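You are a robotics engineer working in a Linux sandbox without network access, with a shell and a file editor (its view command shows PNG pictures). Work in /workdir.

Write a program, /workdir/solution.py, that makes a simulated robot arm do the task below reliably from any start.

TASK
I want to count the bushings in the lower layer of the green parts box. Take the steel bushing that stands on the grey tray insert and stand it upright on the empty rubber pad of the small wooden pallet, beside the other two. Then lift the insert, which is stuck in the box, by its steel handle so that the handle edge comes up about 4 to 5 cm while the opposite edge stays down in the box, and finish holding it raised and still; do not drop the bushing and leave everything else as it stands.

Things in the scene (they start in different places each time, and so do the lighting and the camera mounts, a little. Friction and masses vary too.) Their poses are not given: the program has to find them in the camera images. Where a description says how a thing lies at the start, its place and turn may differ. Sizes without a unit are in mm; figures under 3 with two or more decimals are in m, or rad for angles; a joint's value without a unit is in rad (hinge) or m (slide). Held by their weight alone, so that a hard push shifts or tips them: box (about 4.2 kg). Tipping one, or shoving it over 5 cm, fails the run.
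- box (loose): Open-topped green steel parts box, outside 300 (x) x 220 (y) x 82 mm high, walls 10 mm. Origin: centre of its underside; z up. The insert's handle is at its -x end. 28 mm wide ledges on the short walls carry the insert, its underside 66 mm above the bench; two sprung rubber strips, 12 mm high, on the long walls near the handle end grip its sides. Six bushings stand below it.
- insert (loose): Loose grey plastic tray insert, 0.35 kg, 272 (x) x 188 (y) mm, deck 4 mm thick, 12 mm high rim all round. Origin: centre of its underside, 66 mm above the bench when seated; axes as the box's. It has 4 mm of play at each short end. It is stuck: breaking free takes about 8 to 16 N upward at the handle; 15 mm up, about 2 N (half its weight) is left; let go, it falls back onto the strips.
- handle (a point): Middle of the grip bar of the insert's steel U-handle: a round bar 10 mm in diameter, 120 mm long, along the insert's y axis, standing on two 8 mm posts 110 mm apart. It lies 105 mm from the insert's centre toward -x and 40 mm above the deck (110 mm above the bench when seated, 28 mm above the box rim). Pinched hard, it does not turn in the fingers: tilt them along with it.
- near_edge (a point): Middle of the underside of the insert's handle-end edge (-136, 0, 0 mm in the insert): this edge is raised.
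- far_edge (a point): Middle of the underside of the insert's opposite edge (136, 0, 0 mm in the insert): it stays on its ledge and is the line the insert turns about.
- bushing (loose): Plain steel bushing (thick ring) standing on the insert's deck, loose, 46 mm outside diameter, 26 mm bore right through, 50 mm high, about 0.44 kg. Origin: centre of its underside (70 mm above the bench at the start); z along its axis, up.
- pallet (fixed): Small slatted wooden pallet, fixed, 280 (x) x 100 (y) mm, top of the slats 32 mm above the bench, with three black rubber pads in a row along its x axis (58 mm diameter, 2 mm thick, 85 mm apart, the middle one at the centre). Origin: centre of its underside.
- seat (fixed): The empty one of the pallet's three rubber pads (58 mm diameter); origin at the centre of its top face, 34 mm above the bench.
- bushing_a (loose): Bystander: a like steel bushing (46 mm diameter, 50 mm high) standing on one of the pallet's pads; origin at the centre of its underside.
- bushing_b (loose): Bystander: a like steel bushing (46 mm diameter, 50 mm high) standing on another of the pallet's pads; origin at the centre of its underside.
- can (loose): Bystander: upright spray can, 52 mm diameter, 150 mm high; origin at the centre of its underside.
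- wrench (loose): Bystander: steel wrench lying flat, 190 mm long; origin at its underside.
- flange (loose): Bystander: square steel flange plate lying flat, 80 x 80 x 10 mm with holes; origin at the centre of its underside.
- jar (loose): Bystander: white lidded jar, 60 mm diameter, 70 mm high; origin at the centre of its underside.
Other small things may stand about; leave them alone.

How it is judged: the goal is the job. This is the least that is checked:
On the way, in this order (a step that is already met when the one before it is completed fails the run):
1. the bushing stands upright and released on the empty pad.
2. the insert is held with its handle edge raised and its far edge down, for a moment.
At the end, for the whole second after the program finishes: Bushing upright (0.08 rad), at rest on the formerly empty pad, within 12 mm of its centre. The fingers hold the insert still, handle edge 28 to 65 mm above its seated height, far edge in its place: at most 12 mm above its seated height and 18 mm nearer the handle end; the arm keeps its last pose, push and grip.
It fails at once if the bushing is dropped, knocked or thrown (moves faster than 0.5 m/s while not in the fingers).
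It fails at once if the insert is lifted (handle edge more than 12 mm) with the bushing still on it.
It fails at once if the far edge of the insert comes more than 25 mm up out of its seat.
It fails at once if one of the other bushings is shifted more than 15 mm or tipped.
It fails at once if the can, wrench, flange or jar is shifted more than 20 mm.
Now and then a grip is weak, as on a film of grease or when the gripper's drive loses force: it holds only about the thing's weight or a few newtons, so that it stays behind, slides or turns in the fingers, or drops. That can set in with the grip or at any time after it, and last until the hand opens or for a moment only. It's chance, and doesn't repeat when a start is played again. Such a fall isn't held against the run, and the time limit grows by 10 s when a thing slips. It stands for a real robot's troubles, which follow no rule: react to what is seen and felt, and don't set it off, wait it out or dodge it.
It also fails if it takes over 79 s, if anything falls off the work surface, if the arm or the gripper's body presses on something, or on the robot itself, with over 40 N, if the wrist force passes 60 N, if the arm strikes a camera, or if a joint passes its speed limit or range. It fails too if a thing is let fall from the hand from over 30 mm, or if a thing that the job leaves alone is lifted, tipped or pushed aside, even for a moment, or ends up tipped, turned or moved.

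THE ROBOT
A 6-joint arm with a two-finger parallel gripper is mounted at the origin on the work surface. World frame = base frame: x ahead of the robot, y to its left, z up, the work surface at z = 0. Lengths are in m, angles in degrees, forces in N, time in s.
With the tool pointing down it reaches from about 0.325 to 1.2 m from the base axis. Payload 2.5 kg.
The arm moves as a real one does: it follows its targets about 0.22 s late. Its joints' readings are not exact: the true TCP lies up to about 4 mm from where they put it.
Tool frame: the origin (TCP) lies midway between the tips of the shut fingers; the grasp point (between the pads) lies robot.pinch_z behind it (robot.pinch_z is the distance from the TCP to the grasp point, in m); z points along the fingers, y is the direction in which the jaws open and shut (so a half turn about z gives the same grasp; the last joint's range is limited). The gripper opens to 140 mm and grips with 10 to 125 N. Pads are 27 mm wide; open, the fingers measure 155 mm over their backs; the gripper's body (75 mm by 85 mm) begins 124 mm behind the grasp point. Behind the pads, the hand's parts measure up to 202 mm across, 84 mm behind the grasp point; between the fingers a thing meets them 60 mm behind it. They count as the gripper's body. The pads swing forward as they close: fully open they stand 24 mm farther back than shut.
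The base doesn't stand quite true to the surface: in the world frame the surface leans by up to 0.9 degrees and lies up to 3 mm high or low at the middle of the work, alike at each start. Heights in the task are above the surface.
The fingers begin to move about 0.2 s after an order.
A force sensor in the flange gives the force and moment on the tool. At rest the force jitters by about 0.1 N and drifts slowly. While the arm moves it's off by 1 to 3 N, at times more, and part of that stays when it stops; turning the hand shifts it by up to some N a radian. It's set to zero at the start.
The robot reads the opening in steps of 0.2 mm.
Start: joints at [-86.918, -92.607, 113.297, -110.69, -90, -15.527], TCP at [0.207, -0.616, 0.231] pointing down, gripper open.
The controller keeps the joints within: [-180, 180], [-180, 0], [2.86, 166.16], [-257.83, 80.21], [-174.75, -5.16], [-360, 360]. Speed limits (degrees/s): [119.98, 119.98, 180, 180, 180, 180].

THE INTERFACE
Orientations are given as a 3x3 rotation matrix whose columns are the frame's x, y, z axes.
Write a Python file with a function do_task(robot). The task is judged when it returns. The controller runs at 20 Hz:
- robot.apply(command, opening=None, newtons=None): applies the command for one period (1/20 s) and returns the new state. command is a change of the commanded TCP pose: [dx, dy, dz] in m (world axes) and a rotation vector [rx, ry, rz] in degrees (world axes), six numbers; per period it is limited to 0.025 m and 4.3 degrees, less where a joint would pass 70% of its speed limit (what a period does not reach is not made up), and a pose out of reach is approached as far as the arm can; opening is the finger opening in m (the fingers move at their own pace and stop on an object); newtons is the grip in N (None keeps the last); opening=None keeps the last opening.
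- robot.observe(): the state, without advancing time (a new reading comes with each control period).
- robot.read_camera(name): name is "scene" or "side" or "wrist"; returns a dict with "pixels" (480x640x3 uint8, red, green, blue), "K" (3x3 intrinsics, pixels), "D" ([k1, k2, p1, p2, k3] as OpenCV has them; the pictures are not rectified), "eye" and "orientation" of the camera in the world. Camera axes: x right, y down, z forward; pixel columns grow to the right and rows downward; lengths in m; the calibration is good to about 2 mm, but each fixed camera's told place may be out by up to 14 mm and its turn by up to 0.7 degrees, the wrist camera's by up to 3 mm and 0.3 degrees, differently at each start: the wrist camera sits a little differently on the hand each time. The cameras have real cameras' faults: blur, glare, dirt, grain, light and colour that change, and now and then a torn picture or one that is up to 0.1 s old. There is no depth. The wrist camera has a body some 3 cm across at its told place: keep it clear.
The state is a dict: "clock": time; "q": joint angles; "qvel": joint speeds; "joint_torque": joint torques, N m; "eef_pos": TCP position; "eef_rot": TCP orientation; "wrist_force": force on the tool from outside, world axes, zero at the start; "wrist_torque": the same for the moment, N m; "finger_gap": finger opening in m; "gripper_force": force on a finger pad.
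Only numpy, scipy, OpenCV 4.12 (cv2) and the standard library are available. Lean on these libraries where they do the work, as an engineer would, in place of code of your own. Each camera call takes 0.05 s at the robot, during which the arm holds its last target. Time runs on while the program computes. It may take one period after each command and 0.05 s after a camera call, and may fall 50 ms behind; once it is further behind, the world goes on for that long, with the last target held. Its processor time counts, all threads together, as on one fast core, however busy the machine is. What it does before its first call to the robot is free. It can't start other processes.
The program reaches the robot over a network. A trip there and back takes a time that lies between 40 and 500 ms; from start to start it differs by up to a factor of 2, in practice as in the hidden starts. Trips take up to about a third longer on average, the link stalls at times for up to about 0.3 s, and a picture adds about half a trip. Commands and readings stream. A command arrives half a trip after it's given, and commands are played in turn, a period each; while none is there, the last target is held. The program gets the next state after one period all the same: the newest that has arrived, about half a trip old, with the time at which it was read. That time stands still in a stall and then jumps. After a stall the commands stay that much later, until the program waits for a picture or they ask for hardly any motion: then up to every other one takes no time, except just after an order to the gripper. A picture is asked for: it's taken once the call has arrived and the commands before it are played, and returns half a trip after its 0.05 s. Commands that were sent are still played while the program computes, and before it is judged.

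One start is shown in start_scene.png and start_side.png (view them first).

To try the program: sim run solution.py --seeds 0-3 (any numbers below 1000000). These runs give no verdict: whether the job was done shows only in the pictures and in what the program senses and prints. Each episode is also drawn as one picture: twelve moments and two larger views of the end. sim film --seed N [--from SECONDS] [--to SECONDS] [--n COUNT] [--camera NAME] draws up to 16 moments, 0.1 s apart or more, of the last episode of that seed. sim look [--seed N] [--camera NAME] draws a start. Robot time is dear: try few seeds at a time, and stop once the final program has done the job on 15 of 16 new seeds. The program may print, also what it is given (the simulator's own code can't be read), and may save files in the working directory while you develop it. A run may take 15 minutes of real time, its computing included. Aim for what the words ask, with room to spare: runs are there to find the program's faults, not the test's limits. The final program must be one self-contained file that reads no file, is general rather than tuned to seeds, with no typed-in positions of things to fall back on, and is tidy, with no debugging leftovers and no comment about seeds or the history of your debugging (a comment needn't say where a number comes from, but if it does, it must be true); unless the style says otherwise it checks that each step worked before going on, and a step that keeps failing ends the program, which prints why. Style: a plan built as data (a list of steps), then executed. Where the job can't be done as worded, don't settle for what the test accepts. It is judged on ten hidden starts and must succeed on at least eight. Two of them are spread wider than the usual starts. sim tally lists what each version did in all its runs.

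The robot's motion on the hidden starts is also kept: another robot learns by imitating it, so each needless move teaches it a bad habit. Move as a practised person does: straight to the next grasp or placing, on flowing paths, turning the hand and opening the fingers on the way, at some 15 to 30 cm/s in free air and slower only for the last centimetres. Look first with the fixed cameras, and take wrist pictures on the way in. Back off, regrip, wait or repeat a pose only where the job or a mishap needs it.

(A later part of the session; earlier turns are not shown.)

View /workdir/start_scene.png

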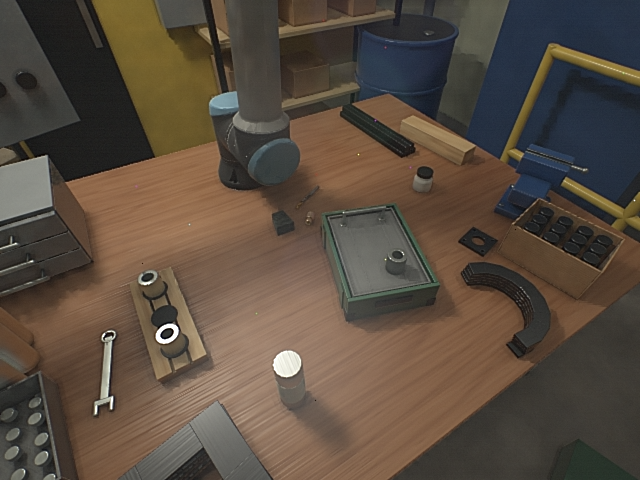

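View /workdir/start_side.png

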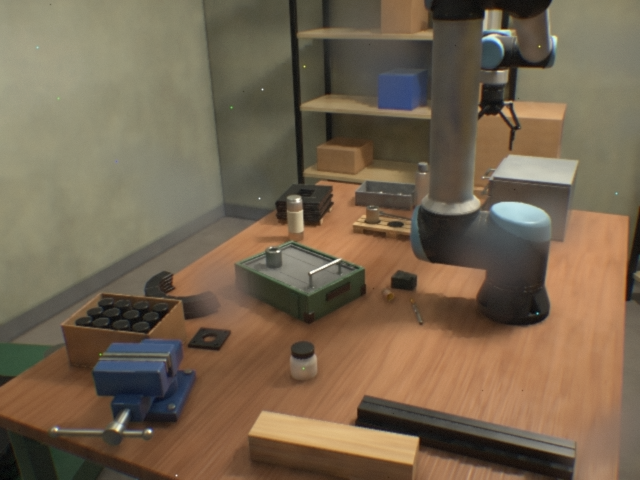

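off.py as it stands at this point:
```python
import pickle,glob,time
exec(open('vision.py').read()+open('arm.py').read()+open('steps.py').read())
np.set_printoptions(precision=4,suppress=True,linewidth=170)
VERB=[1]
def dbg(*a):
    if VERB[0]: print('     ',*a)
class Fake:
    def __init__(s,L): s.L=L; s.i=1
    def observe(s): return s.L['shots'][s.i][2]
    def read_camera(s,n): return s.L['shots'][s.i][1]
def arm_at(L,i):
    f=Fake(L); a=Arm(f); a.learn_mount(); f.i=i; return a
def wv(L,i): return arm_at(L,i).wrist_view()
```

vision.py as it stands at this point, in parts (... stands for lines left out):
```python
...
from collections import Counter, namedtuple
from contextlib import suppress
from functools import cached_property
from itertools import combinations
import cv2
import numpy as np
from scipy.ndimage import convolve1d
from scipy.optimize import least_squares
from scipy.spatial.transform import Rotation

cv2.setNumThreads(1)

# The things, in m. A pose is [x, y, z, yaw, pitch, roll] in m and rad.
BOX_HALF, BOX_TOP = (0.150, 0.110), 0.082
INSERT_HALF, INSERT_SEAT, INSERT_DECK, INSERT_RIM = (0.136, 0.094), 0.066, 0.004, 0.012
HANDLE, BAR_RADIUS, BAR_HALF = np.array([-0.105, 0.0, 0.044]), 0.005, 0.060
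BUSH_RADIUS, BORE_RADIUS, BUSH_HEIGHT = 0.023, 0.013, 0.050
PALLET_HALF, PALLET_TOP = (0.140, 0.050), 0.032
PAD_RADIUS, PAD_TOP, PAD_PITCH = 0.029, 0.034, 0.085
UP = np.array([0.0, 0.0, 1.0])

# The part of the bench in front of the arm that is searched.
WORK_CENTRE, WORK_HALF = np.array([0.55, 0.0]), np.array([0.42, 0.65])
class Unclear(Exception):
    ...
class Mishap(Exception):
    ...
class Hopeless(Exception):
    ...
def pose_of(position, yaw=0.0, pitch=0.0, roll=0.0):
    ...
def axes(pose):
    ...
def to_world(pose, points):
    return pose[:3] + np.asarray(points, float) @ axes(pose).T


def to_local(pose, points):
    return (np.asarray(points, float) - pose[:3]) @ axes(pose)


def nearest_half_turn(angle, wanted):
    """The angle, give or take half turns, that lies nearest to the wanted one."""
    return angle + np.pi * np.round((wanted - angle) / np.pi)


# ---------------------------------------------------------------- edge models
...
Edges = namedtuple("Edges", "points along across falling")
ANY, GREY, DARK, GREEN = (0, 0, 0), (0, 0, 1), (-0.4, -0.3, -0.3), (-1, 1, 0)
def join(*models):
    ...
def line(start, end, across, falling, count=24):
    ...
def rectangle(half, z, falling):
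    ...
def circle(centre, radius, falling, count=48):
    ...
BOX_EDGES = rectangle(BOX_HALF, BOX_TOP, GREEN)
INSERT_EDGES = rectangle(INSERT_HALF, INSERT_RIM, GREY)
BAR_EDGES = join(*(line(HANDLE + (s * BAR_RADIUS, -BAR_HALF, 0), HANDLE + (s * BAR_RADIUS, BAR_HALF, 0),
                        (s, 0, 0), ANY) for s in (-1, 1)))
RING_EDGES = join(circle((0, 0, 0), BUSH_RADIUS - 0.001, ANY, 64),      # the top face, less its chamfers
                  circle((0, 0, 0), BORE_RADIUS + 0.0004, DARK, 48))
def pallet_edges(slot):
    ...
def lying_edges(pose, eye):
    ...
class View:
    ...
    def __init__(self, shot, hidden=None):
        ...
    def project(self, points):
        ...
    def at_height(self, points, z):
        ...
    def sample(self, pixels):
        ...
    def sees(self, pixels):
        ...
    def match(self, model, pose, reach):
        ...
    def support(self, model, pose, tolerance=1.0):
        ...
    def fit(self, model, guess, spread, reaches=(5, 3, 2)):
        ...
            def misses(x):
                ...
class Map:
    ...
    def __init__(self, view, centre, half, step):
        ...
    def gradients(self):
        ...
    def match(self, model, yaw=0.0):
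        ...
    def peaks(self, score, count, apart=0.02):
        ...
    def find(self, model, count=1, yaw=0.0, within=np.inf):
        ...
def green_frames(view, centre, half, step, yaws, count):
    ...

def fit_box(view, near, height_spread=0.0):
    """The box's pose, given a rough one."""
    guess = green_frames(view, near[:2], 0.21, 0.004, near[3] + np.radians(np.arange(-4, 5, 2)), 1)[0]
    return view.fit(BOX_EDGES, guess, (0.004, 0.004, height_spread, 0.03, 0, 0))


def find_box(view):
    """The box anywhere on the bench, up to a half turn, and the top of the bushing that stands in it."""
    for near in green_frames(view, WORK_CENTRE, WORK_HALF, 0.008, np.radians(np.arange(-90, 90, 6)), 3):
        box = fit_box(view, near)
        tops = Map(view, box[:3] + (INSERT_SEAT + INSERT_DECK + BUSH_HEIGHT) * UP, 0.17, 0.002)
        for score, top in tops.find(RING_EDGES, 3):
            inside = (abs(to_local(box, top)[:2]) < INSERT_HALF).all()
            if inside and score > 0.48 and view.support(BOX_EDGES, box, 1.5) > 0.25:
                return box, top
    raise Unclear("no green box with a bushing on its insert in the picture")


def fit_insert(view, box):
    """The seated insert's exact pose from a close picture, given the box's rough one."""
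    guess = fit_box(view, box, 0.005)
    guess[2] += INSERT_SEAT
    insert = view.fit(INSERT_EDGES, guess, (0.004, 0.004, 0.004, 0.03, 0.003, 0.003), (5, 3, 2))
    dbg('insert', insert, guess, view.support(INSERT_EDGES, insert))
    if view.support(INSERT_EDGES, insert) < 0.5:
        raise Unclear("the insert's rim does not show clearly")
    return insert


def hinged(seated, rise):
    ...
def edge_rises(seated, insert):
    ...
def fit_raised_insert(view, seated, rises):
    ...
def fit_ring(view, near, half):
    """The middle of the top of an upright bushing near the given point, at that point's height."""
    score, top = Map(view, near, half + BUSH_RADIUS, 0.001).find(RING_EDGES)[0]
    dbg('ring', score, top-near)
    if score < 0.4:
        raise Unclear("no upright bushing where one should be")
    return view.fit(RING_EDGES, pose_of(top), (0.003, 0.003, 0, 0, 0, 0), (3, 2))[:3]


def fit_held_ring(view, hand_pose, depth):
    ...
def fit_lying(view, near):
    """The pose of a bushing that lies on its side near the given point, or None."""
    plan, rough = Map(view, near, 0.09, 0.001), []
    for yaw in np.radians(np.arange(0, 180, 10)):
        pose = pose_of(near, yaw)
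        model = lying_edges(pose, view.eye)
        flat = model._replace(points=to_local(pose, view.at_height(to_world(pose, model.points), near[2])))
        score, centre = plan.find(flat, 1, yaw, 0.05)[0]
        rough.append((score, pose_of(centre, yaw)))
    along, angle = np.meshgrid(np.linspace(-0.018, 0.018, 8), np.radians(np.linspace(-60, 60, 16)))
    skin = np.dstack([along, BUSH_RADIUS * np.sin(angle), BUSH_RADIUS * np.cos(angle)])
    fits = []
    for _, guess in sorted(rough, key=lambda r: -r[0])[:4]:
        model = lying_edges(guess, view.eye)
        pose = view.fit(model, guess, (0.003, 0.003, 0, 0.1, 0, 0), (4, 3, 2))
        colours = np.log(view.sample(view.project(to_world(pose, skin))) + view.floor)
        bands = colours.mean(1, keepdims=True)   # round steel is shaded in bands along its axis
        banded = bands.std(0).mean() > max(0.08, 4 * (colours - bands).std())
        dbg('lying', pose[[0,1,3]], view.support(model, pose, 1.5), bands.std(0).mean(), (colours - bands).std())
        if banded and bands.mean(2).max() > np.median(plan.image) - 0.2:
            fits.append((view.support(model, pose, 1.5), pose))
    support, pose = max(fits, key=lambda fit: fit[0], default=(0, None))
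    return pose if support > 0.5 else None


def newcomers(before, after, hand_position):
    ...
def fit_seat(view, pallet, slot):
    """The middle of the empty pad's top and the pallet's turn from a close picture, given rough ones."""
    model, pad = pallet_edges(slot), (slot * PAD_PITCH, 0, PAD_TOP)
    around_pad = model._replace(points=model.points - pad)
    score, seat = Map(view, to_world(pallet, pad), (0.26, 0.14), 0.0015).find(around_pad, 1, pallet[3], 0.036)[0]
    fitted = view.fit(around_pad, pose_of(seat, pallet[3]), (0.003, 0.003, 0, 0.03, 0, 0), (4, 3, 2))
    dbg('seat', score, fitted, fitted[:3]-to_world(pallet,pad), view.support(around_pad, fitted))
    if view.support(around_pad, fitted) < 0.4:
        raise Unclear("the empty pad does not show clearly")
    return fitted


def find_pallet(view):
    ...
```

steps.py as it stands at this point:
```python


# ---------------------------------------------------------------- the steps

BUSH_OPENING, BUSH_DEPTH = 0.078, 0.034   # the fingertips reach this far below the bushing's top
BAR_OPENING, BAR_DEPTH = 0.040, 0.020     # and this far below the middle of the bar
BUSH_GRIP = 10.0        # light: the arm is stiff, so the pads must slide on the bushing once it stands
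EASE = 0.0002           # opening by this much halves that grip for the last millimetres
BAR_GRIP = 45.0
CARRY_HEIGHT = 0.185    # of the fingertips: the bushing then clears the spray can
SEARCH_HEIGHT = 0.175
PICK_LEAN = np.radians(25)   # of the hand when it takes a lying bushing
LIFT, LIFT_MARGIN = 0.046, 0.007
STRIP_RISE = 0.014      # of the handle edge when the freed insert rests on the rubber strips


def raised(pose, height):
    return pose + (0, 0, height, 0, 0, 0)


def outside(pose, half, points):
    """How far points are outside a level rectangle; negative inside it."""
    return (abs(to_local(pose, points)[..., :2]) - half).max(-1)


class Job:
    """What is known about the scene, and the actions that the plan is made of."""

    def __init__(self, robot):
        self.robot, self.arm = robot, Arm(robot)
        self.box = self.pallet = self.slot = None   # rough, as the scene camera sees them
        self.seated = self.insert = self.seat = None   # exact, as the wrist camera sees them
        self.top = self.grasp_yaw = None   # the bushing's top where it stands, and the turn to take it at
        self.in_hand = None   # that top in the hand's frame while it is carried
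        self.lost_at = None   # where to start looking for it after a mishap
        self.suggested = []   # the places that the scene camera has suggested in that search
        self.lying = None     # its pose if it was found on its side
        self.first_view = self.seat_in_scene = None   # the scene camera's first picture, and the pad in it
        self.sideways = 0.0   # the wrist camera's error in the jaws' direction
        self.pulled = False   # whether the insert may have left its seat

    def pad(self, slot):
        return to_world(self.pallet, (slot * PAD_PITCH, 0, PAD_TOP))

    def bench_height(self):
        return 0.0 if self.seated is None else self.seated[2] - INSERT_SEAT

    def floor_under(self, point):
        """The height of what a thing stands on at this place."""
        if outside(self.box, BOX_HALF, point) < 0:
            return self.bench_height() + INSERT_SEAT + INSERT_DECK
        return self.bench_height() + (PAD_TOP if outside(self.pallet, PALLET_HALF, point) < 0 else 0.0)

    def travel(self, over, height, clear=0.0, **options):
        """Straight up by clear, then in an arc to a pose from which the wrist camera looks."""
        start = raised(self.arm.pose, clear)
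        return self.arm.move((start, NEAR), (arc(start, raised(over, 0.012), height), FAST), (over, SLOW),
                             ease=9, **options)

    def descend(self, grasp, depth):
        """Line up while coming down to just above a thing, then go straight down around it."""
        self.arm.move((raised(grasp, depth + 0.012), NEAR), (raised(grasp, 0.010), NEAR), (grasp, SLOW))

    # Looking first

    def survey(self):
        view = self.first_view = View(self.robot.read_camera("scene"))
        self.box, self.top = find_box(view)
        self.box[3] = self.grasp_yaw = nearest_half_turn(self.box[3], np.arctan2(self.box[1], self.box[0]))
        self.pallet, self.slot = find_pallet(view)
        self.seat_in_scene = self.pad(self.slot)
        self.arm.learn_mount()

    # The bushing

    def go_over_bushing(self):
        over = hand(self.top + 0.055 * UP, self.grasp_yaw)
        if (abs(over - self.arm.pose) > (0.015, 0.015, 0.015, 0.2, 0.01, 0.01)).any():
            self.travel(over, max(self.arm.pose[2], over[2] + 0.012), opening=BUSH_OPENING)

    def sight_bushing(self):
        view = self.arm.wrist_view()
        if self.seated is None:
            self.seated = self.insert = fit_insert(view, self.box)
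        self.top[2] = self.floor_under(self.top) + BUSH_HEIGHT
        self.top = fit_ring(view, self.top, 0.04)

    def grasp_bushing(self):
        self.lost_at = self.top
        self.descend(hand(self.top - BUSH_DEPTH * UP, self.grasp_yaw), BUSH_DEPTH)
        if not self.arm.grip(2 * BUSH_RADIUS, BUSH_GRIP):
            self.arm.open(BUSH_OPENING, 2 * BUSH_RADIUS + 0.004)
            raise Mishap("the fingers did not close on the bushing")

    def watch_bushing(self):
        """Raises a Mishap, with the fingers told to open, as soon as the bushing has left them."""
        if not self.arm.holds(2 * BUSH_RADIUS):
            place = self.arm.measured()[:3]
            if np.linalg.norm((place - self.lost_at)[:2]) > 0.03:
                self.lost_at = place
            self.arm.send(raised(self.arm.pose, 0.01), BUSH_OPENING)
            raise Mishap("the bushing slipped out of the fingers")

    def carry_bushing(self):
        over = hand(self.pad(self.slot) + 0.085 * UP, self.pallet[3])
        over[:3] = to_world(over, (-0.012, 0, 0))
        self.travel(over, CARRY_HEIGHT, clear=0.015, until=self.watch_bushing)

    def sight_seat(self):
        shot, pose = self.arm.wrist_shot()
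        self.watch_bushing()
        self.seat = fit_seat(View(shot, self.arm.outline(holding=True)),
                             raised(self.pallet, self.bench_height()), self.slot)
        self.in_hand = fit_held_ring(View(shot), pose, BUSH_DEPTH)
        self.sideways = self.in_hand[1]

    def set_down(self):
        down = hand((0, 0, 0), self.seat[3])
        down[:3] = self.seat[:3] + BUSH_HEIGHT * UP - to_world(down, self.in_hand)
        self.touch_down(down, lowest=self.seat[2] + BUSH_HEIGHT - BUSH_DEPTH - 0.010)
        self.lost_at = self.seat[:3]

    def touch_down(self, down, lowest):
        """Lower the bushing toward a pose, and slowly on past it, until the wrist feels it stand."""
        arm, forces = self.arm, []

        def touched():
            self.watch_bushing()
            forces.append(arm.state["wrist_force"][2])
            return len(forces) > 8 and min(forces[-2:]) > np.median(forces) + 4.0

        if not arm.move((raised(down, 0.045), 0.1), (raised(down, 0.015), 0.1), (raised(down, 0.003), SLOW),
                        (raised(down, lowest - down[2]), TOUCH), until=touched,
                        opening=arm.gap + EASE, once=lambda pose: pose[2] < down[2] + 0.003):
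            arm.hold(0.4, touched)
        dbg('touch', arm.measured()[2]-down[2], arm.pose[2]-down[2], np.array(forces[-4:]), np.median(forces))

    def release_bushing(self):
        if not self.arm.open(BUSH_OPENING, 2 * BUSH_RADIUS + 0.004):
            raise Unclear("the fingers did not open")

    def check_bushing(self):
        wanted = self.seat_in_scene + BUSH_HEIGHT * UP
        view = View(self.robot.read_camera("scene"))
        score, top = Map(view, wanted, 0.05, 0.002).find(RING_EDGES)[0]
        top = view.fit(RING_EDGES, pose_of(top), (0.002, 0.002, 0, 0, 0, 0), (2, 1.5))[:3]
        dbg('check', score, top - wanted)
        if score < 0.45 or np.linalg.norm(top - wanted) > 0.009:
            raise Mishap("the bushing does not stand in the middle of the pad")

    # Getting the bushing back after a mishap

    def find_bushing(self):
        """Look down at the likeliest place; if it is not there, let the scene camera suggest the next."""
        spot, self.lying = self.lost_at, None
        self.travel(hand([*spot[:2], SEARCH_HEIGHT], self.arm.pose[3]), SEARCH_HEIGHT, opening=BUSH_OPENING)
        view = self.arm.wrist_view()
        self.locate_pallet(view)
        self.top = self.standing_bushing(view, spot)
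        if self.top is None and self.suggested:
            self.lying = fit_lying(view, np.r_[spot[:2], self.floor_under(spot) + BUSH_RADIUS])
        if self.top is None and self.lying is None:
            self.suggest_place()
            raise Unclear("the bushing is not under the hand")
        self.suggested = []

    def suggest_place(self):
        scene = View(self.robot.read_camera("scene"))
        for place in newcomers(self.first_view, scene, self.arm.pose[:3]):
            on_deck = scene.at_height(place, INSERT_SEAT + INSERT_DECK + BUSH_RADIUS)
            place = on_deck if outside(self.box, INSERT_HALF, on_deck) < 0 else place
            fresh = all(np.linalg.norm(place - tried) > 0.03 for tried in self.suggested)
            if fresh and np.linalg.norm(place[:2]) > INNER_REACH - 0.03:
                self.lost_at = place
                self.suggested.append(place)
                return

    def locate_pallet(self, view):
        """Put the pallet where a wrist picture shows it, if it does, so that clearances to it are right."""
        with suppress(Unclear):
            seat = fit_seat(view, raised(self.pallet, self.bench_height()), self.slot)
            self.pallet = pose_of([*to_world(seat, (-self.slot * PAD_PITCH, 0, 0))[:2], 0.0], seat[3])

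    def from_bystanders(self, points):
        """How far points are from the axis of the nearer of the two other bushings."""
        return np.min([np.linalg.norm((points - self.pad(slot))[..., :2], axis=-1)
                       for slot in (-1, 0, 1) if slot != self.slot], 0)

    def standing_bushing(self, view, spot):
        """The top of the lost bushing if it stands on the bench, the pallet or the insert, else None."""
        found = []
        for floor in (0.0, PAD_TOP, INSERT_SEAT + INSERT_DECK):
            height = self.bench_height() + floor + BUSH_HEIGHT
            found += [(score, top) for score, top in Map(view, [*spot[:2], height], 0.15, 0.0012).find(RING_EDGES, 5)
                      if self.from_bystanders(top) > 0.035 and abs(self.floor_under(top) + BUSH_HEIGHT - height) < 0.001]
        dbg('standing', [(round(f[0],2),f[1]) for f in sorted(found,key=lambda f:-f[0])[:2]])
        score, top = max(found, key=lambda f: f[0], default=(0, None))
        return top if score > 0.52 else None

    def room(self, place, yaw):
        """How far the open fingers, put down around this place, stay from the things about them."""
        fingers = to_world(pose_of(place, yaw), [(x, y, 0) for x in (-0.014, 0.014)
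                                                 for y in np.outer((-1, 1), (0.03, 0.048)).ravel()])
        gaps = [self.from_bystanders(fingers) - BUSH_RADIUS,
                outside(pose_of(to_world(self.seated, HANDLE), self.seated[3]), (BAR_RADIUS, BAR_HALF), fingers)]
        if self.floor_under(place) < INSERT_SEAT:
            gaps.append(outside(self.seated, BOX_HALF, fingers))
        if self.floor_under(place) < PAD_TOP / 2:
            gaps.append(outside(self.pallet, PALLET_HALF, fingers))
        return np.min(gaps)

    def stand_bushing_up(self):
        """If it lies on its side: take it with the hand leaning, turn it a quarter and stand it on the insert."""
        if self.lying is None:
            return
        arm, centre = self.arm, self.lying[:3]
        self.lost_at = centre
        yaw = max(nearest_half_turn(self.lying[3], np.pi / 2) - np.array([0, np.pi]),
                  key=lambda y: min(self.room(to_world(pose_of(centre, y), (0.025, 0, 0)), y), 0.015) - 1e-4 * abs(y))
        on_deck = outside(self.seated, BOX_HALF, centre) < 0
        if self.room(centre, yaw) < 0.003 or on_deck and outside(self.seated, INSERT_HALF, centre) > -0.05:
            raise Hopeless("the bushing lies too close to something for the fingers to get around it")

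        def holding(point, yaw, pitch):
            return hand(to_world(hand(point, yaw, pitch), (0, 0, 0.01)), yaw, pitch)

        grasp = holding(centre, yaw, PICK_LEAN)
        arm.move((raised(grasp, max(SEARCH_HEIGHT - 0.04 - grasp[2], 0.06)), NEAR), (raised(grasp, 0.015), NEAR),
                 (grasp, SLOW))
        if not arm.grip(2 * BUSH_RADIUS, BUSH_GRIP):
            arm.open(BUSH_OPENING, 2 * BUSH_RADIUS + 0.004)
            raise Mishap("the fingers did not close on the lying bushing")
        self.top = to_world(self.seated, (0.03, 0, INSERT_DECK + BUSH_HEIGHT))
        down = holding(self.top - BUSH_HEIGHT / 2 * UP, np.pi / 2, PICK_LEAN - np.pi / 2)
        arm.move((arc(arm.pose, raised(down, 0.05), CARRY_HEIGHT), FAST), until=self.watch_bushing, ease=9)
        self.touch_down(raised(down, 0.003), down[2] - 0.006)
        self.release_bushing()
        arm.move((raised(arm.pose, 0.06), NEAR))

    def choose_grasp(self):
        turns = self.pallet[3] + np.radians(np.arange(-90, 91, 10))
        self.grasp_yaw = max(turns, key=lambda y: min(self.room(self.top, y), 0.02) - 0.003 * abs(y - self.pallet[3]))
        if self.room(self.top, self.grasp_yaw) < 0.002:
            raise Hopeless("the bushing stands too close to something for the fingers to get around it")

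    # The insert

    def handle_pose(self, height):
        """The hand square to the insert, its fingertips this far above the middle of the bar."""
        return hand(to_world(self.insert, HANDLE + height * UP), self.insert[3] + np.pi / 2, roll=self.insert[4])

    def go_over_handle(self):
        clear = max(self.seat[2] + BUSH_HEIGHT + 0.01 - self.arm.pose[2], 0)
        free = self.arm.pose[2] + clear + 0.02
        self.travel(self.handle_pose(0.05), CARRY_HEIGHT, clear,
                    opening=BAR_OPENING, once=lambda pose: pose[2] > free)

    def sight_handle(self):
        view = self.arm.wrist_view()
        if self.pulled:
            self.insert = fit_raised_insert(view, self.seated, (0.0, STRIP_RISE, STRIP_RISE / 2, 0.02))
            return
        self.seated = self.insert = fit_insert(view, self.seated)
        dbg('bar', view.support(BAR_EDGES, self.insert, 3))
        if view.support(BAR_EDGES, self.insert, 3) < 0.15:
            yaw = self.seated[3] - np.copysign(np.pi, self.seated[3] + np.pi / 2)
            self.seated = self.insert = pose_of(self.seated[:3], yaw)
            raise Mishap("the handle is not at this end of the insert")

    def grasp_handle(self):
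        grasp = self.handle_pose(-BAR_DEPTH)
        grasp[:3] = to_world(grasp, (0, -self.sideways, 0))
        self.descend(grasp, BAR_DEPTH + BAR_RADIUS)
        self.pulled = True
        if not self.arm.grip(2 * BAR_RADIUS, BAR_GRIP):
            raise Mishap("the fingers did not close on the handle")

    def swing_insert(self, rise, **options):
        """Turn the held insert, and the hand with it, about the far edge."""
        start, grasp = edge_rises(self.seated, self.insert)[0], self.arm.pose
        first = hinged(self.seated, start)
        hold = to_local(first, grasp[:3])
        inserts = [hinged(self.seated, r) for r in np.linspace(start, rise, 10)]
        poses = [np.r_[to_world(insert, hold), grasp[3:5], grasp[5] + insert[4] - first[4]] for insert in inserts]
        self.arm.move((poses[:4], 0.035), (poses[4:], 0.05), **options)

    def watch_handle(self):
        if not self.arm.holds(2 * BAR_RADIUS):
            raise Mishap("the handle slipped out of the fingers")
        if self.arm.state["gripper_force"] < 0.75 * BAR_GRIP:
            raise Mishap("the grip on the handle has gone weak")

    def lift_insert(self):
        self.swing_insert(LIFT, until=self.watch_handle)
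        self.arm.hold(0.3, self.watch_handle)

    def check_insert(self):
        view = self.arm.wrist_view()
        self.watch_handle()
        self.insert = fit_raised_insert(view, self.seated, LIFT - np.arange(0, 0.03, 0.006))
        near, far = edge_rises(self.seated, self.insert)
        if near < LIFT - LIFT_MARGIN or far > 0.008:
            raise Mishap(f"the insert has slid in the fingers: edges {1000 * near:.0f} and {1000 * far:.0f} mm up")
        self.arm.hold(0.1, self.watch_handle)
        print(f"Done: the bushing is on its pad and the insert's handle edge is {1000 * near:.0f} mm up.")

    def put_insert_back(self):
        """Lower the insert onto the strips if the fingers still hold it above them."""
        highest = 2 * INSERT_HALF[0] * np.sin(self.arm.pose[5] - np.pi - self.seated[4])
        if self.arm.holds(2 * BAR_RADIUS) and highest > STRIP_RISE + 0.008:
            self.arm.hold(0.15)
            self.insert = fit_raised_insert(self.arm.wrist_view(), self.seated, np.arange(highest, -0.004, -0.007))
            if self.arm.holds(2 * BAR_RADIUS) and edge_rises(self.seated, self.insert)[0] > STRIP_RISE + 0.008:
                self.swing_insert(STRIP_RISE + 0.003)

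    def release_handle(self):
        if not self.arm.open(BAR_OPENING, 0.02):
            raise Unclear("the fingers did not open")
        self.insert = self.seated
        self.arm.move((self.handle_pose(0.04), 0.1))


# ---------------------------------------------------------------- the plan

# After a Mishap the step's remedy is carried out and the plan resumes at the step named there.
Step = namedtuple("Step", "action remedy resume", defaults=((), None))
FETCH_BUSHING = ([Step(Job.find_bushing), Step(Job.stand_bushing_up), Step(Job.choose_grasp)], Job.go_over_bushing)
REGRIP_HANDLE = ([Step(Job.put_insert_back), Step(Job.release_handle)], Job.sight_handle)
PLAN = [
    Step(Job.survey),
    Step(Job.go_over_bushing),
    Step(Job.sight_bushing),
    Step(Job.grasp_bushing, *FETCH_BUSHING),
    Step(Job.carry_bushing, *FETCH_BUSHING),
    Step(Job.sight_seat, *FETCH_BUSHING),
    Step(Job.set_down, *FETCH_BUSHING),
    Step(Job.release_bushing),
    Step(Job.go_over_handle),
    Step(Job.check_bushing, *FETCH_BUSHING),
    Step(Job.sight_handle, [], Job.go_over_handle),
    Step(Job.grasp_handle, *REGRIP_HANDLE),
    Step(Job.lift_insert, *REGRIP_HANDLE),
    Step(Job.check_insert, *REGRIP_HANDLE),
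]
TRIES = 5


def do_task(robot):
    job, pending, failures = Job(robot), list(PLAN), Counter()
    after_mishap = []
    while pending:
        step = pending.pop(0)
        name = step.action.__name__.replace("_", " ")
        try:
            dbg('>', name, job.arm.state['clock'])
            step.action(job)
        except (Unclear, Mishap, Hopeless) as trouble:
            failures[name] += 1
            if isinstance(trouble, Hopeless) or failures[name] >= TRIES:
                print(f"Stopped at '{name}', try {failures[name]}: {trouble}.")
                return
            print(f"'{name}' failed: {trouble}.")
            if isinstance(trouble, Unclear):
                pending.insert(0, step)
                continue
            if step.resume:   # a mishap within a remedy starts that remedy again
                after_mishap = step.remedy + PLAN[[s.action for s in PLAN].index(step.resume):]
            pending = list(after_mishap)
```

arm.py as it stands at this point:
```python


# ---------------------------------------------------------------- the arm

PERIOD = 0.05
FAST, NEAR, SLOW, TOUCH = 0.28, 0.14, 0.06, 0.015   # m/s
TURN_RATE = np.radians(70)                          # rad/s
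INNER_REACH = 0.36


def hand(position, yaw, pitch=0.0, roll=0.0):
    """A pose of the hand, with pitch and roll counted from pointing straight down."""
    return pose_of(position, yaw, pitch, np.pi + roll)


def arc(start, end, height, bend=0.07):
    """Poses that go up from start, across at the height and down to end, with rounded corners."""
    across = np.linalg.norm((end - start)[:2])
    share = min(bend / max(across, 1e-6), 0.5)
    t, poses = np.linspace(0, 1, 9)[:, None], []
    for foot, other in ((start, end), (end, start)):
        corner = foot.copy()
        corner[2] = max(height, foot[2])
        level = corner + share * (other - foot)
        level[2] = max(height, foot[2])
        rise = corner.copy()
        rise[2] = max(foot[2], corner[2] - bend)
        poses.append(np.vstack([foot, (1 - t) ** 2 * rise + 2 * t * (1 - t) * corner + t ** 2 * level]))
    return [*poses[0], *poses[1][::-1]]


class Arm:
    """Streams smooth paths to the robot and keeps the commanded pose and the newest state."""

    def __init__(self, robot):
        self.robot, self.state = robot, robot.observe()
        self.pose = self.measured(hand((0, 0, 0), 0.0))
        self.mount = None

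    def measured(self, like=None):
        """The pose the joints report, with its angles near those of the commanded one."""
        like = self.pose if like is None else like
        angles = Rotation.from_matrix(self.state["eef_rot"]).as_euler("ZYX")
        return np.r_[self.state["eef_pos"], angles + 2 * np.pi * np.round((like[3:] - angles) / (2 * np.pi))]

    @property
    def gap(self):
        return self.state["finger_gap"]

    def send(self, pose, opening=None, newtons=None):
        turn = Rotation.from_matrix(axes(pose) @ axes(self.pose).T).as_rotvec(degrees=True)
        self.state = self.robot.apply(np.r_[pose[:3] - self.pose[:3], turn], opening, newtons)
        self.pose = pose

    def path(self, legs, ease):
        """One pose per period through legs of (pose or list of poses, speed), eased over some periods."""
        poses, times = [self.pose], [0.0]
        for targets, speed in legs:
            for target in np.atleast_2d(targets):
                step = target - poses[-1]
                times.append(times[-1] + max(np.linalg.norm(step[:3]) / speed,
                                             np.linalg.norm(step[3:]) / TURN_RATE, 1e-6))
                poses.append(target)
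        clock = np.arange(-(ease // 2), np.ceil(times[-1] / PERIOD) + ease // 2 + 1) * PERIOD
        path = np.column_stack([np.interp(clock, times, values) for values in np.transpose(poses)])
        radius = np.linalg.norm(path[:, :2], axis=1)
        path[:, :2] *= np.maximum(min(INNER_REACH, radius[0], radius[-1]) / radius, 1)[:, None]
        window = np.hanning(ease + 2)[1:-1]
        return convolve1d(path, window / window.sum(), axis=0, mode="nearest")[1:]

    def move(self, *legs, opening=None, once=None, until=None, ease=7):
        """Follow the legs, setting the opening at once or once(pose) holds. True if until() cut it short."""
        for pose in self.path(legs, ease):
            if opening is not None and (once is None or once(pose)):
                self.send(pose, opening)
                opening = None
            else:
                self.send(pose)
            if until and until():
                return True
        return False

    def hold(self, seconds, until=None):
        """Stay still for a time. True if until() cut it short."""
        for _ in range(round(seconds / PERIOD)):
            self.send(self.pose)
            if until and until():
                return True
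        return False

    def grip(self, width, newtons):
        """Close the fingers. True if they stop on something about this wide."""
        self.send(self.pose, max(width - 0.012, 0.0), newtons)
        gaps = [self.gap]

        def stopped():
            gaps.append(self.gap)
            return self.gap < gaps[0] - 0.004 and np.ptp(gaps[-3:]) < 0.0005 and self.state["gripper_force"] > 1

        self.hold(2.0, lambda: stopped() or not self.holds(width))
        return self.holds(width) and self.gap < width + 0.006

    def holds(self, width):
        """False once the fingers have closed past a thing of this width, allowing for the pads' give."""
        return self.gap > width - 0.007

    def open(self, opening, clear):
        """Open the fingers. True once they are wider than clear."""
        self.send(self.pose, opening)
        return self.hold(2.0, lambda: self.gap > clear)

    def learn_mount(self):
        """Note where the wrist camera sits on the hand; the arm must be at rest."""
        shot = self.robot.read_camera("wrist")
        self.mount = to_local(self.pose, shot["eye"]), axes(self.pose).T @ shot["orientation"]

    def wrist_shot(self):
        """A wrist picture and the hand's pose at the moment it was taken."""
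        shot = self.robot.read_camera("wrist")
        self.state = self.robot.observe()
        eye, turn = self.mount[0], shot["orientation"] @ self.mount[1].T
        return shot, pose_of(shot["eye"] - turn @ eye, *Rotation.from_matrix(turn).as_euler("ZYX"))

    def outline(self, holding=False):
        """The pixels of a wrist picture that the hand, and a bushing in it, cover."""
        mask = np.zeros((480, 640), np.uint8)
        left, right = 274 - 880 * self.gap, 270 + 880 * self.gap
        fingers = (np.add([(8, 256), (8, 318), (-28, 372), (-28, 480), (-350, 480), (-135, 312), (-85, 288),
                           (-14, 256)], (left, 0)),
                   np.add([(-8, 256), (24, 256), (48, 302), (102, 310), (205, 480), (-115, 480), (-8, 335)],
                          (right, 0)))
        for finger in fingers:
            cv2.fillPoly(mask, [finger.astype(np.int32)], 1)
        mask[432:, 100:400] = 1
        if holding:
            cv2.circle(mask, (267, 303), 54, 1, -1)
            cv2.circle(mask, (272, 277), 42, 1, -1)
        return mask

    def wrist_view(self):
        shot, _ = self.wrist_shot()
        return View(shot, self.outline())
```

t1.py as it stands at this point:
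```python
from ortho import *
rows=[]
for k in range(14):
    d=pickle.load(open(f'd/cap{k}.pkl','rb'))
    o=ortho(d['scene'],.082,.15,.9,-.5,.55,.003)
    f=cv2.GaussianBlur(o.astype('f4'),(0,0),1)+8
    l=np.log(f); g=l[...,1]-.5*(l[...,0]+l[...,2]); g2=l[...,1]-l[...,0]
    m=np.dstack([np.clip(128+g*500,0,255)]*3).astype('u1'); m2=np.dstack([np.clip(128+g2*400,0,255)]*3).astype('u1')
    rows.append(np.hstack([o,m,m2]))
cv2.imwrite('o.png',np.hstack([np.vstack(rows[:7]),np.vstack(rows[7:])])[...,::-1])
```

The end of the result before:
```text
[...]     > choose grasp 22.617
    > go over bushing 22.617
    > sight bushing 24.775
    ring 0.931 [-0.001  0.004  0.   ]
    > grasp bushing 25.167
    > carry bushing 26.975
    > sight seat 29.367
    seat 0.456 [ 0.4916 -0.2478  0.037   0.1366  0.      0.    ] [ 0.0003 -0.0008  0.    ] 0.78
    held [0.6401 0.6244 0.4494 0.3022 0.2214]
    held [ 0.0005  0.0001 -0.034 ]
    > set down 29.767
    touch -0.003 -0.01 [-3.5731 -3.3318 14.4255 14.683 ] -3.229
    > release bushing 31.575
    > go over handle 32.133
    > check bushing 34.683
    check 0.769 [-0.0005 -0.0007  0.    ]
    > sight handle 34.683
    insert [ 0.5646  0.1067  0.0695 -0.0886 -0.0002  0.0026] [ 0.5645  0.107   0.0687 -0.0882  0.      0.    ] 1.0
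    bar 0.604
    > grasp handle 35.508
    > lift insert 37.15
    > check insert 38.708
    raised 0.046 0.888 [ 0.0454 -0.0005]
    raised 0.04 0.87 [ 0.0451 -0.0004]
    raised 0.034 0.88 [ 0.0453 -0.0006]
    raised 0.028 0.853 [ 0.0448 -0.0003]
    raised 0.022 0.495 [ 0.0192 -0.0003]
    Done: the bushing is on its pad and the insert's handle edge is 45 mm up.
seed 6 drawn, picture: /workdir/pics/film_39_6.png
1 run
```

```bash
cd /workdir; sim film --seed 6 --from 12 --to 25 --n 12 --camera scene; python3 -c "
import pickle,cv2,numpy as np
A=pickle.load(open('d/run_190073.pkl','rb'));B=pickle.load(open('d/run_191862.pkl','rb'))
for L in A,B:
  q=np.array([s[0]['q'] for s in L['states']]); print(q.min(0).round(),q.max(0).round())
P=[A['shots'][5][1]['pixels'],B['shots'][5][1]['pixels']]
cv2.imwrite('o.png',cv2.resize(np.hstack([p[150:350,180:400] for p in P]),None,fx=3,fy=3)[...,::-1])"; ls -t pics | head -1
```

View /workdir/o.png

View /workdir/pics/part_2_6.png

```text
picture: /workdir/pics/part_2_6.png
[ -87. -118.  113. -139.  -91. -150.] [ -3. -75. 146. -82. -40.  46.]
[ -87. -118.  113. -136.  -92. -150.] [ -3. -75. 145. -82. -41.  36.]
part_2_6.png
```

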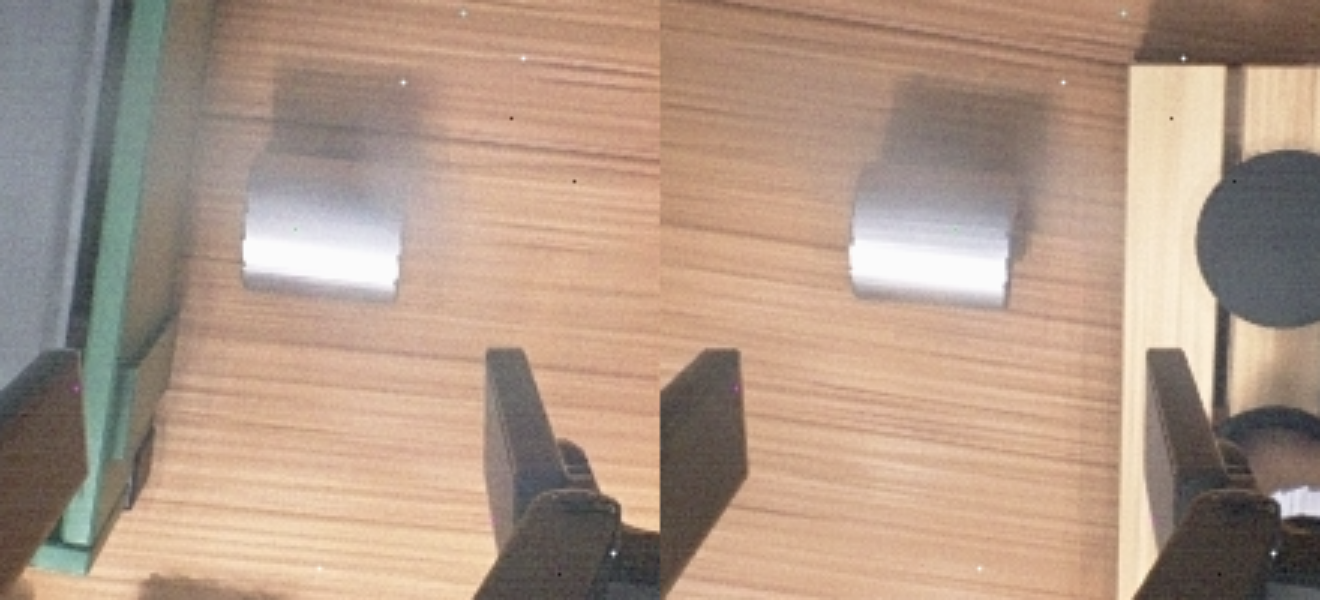

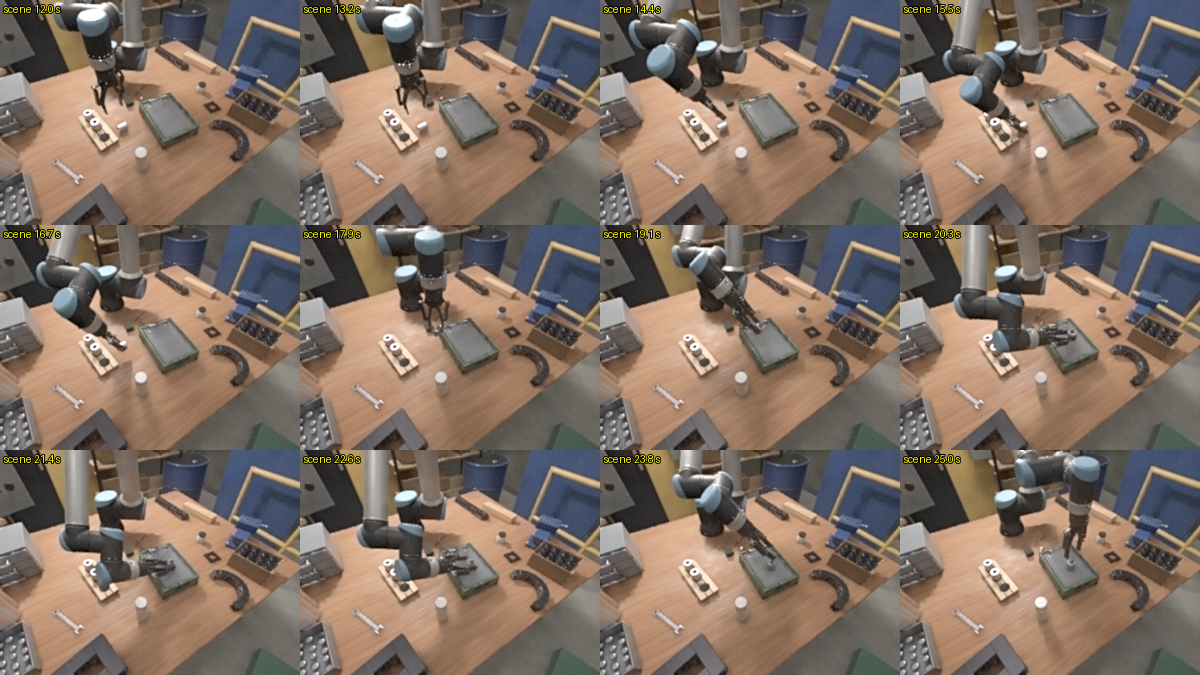

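```bash
cd /workdir; python3 - <<'E'
s=open('vision.py').read()
s=s.replace("            fits.append((view.support(model, pose, 1.5), pose))\n    support, pose = max(fits, key=lambda fit: fit[0], default=(0, None))\n    return pose if support > 0.5 else None",
"            fits.append((view.support(model, pose, 1.5) + 3 * bands.std(0).mean(), pose))\n    merit, pose = max(fits, key=lambda fit: fit[0], default=(0, None))\n    return pose if merit > 0.85 else None")
a=s.index('def find_box'); b=s.index('def fit_insert')
s=s[:a]+'''def find_box(view):
    """The box anywhere on the bench, up to a half turn, and the top of the bushing that stands in it."""
    for near in green_frames(view, WORK_CENTRE, WORK_HALF, 0.008, np.radians(np.arange(-90, 90, 6)), 3):
        box = fit_box(view, near)
        rings = Map(view, box[:3] + (DECK_TOP + BUSH_HEIGHT) * UP, 0.17, 0.002).find(RING_EDGES, 10)
        score, top = next((ring for ring in rings if outside(box, INSERT_HALF, ring[1]) < -0.01), (0, None))
        dbg('box', score, view.support(BOX_EDGES, box, 1.5))
        if score > 0.3 and score + view.support(BOX_EDGES, box, 1.5) > 0.95:
            return box, top
    raise Unclear("no green box with a bushing on its insert in the picture")


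'''+s[b:]
s=s.replace("HANDLE, BAR_RADIUS","DECK_TOP = INSERT_SEAT + INSERT_DECK\nHANDLE, BAR_RADIUS")
s=s.replace('''def nearest_half_turn''','''def raised(pose, height):
    return pose + (0, 0, height, 0, 0, 0)


def outside(pose, half, points):
    """How far points are outside a level rectangle; negative inside it."""
    return (abs(to_local(pose, points)[..., :2]) - half).max(-1)


def nearest_half_turn''')
s=s.replace('''    if score < 0.4:
        raise Unclear("no upright bushing where one should be")''','''    if score < 0.45:
        raise Mishap("no upright bushing where one should be")''')
s=s.replace('''    if view.support(around_pad, fitted) < 0.4:''','''    dbg('pad', view.support(circle((0, 0, 0), PAD_RADIUS, DARK, 96), fitted, 1.5))
    if view.support(around_pad, fitted) < 0.35 or view.support(circle((0, 0, 0), PAD_RADIUS, DARK, 96), fitted, 1.5) < 0.5:''')
open('vision.py','w').write(s)

s=open('arm.py').read()
s=s.replace("np.linalg.norm(step[3:]) / TURN_RATE, 1e-6))","np.linalg.norm(step[3:] / TURN_RATES), 1e-6))")
s=s.replace("TURN_RATE = np.radians(70)                          # rad/s","TURN_RATES = np.radians([70, 45, 45])               # of yaw, pitch and roll, rad/s")
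s=s.replace('''        gaps = [self.gap]

        def stopped():
            gaps.append(self.gap)
            return self.gap < gaps[0] - 0.004 and np.ptp(gaps[-3:]) < 0.0005 and self.state["gripper_force"] > 1
''','''        gaps = {}   # by the time of the reading, since a stalled link repeats one

        def stopped():
            gaps[self.state["clock"]] = self.gap
            last = list(gaps.values())[-3:]
            return len(last) == 3 and np.ptp(last) < 0.0005 and self.state["gripper_force"] > 1
''')
open('arm.py','w').write(s)

s=open('steps.py').read()
a=s.index('def raised'); b=s.index('class Job'); s=s[:a]+s[b:]
s=s.replace("INSERT_SEAT + INSERT_DECK","DECK_TOP")
s=s.replace("        arm, forces = self.arm, []","        arm, readings = self.arm, {}")
s=s.replace('''            forces.append(arm.state["wrist_force"][2])
            return len(forces) > 8 and min(forces[-2:]) > np.median(forces) + 4.0
''','''            readings[arm.state["clock"]] = arm.state["wrist_force"][2]
            forces = list(readings.values())
            return len(forces) > 6 and forces[-1] > np.median(forces) + TOUCH_FORCE
''').replace("np.array(forces[-4:]), np.median(forces))","np.array(list(readings.values())[-4:]))")
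s=s.replace("BAR_GRIP = 45.0","TOUCH_FORCE = 8.0\nBAR_GRIP = 45.0")
s=s.replace('''            self.seated = self.insert = fit_insert(view, self.box)
        self.top[2] = self.floor_under(self.top) + BUSH_HEIGHT
''','''            self.seated = self.insert = fit_insert(view, self.box)
            self.scene_error = np.r_[(self.seated - self.box)[:2], 0.0]
            for rough in (self.box, self.pallet, self.top):
                rough[:3] += self.scene_error
        self.top[2] = self.floor_under(self.top) + BUSH_HEIGHT
        self.lost_at = self.top
''')
s=s.replace("        self.lost_at = self.top\n        self.descend","        self.descend").replace("        self.top = fit_ring(view, self.top, 0.04)","        self.top = self.lost_at = fit_ring(view, self.top, 0.03)")
s=s.replace("    Step(Job.sight_bushing),","    Step(Job.sight_bushing, *FETCH_BUSHING),")
s=s.replace("place = on_deck if outside(self.box, INSERT_HALF, on_deck) < 0 else place","place = self.scene_error + (on_deck if outside(self.box, INSERT_HALF, on_deck) < 0 else place)")
s=s.replace("        self.sideways = 0.0 ","        self.scene_error = None   # what to add to a place that the scene camera gives\n        self.sideways = 0.0 ")
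s=s.replace('''            self.arm.send(raised(self.arm.pose, 0.01), BUSH_OPENING)
''','''            for _ in range(2):   # do not come down on it
                self.arm.send(raised(self.arm.pose, np.clip(place[2] - self.arm.pose[2], 0, 0.018)), BUSH_OPENING)
''')
s=s.replace('''        if score < 0.45 or np.linalg.norm(top - wanted) > 0.009:
            raise Mishap("the bushing does not stand in the middle of the pad")
''','''        if score > 0.45 and np.linalg.norm(top - wanted) < 0.008:
            return
        self.travel(hand([*self.seat[:2], SEARCH_HEIGHT], self.seat[3]), CARRY_HEIGHT, opening=BUSH_OPENING)
        top = self.standing_bushing(self.arm.wrist_view(), self.seat)
        if top is None or np.linalg.norm((top - self.seat[:3])[:2]) > 0.007:
            raise Mishap("the bushing does not stand in the middle of the pad")
        self.go_over_handle()
''')
s=s.replace('''    def check_bushing(self):
''','''    def check_bushing(self):
        """By the scene camera; if that leaves a doubt, by going back for a close look."""
''')
s=s.replace('''        self.travel(hand([*spot[:2], SEARCH_HEIGHT], self.arm.pose[3]), SEARCH_HEIGHT, opening=BUSH_OPENING)
''','''        over = hand([*spot[:2], SEARCH_HEIGHT], self.arm.pose[3])
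        self.arm.move((arc(self.arm.pose, over, SEARCH_HEIGHT, 0.04), NEAR), opening=BUSH_OPENING, ease=9)
        self.arm.hold(0.1)
''')
s=s.replace("min(self.room(self.top, y), 0.02) - 0.003 * abs(y - self.pallet[3]))","min(self.room(self.top, y), 0.015) - 0.003 * abs(y - now))").replace("turns = self.pallet[3] + np.radians(np.arange(-90, 91, 10))","now = np.clip(self.arm.pose[3], self.pallet[3] - 0.5, self.pallet[3] + 0.5)\n        turns = now + np.radians(np.arange(-90, 91, 10))")
open('steps.py','w').write(s)
E
for s in $(seq 100 139); do sim look --seed $s >/dev/null; done
cat > t6.py <<'E'
import off
from off import *
C=[pickle.load(open(f'd/cap{k}.pkl','rb'))['scene'] for k in range(14)]
c=dict(C[0]); c['eye']=np.mean([x['eye'] for x in C],0); c['orientation']=Rotation.from_matrix([x['orientation'] for x in C]).mean().as_matrix()
M=[]; off.dbg=lambda *a: M.append(np.round(a[1:],2)); ims=[]
for s in range(100,140):
    im=cv2.imread(f'pics/look_{s}.png'); c['pixels']=im[...,::-1].copy(); v=View(c); M.clear()
    try:
        b,t=find_box(v); p,sl=find_pallet(v); print(s,M,b[[0,1,3]].round(2),to_local(b,t)[:2].round(3),p[[0,1,3]].round(2),sl)
        for q in v.project(np.array([t,to_world(p,(sl*.085,0,.034)),to_world(b,(-.105,0,.11))])): cv2.circle(im,tuple(q.astype(int)),4,(0,0,255),-1)
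    except Unclear as e: print(s,M,e)
    ims.append(im[150:400,110:490])
cv2.imwrite('o.png',np.vstack([np.hstack(ims[i:i+5]) for i in range(0,40,5)]))
E
python3 t6.py
```

View /workdir/o.png

```text
[ WARN:0@0.944] global loadsave.cpp:275 findDecoder imread_('pics/look_100.png'): can't open/read file: check file path/integrity
Traceback (most recent call last):
  File "/workdir/t6.py", line 7, in <module>
    im=cv2.imread(f'pics/look_{s}.png'); c['pixels']=im[...,::-1].copy(); v=View(c); M.clear()
                                                     ~~^^^^^^^^^^
TypeError: 'NoneType' object is not subscriptable
```

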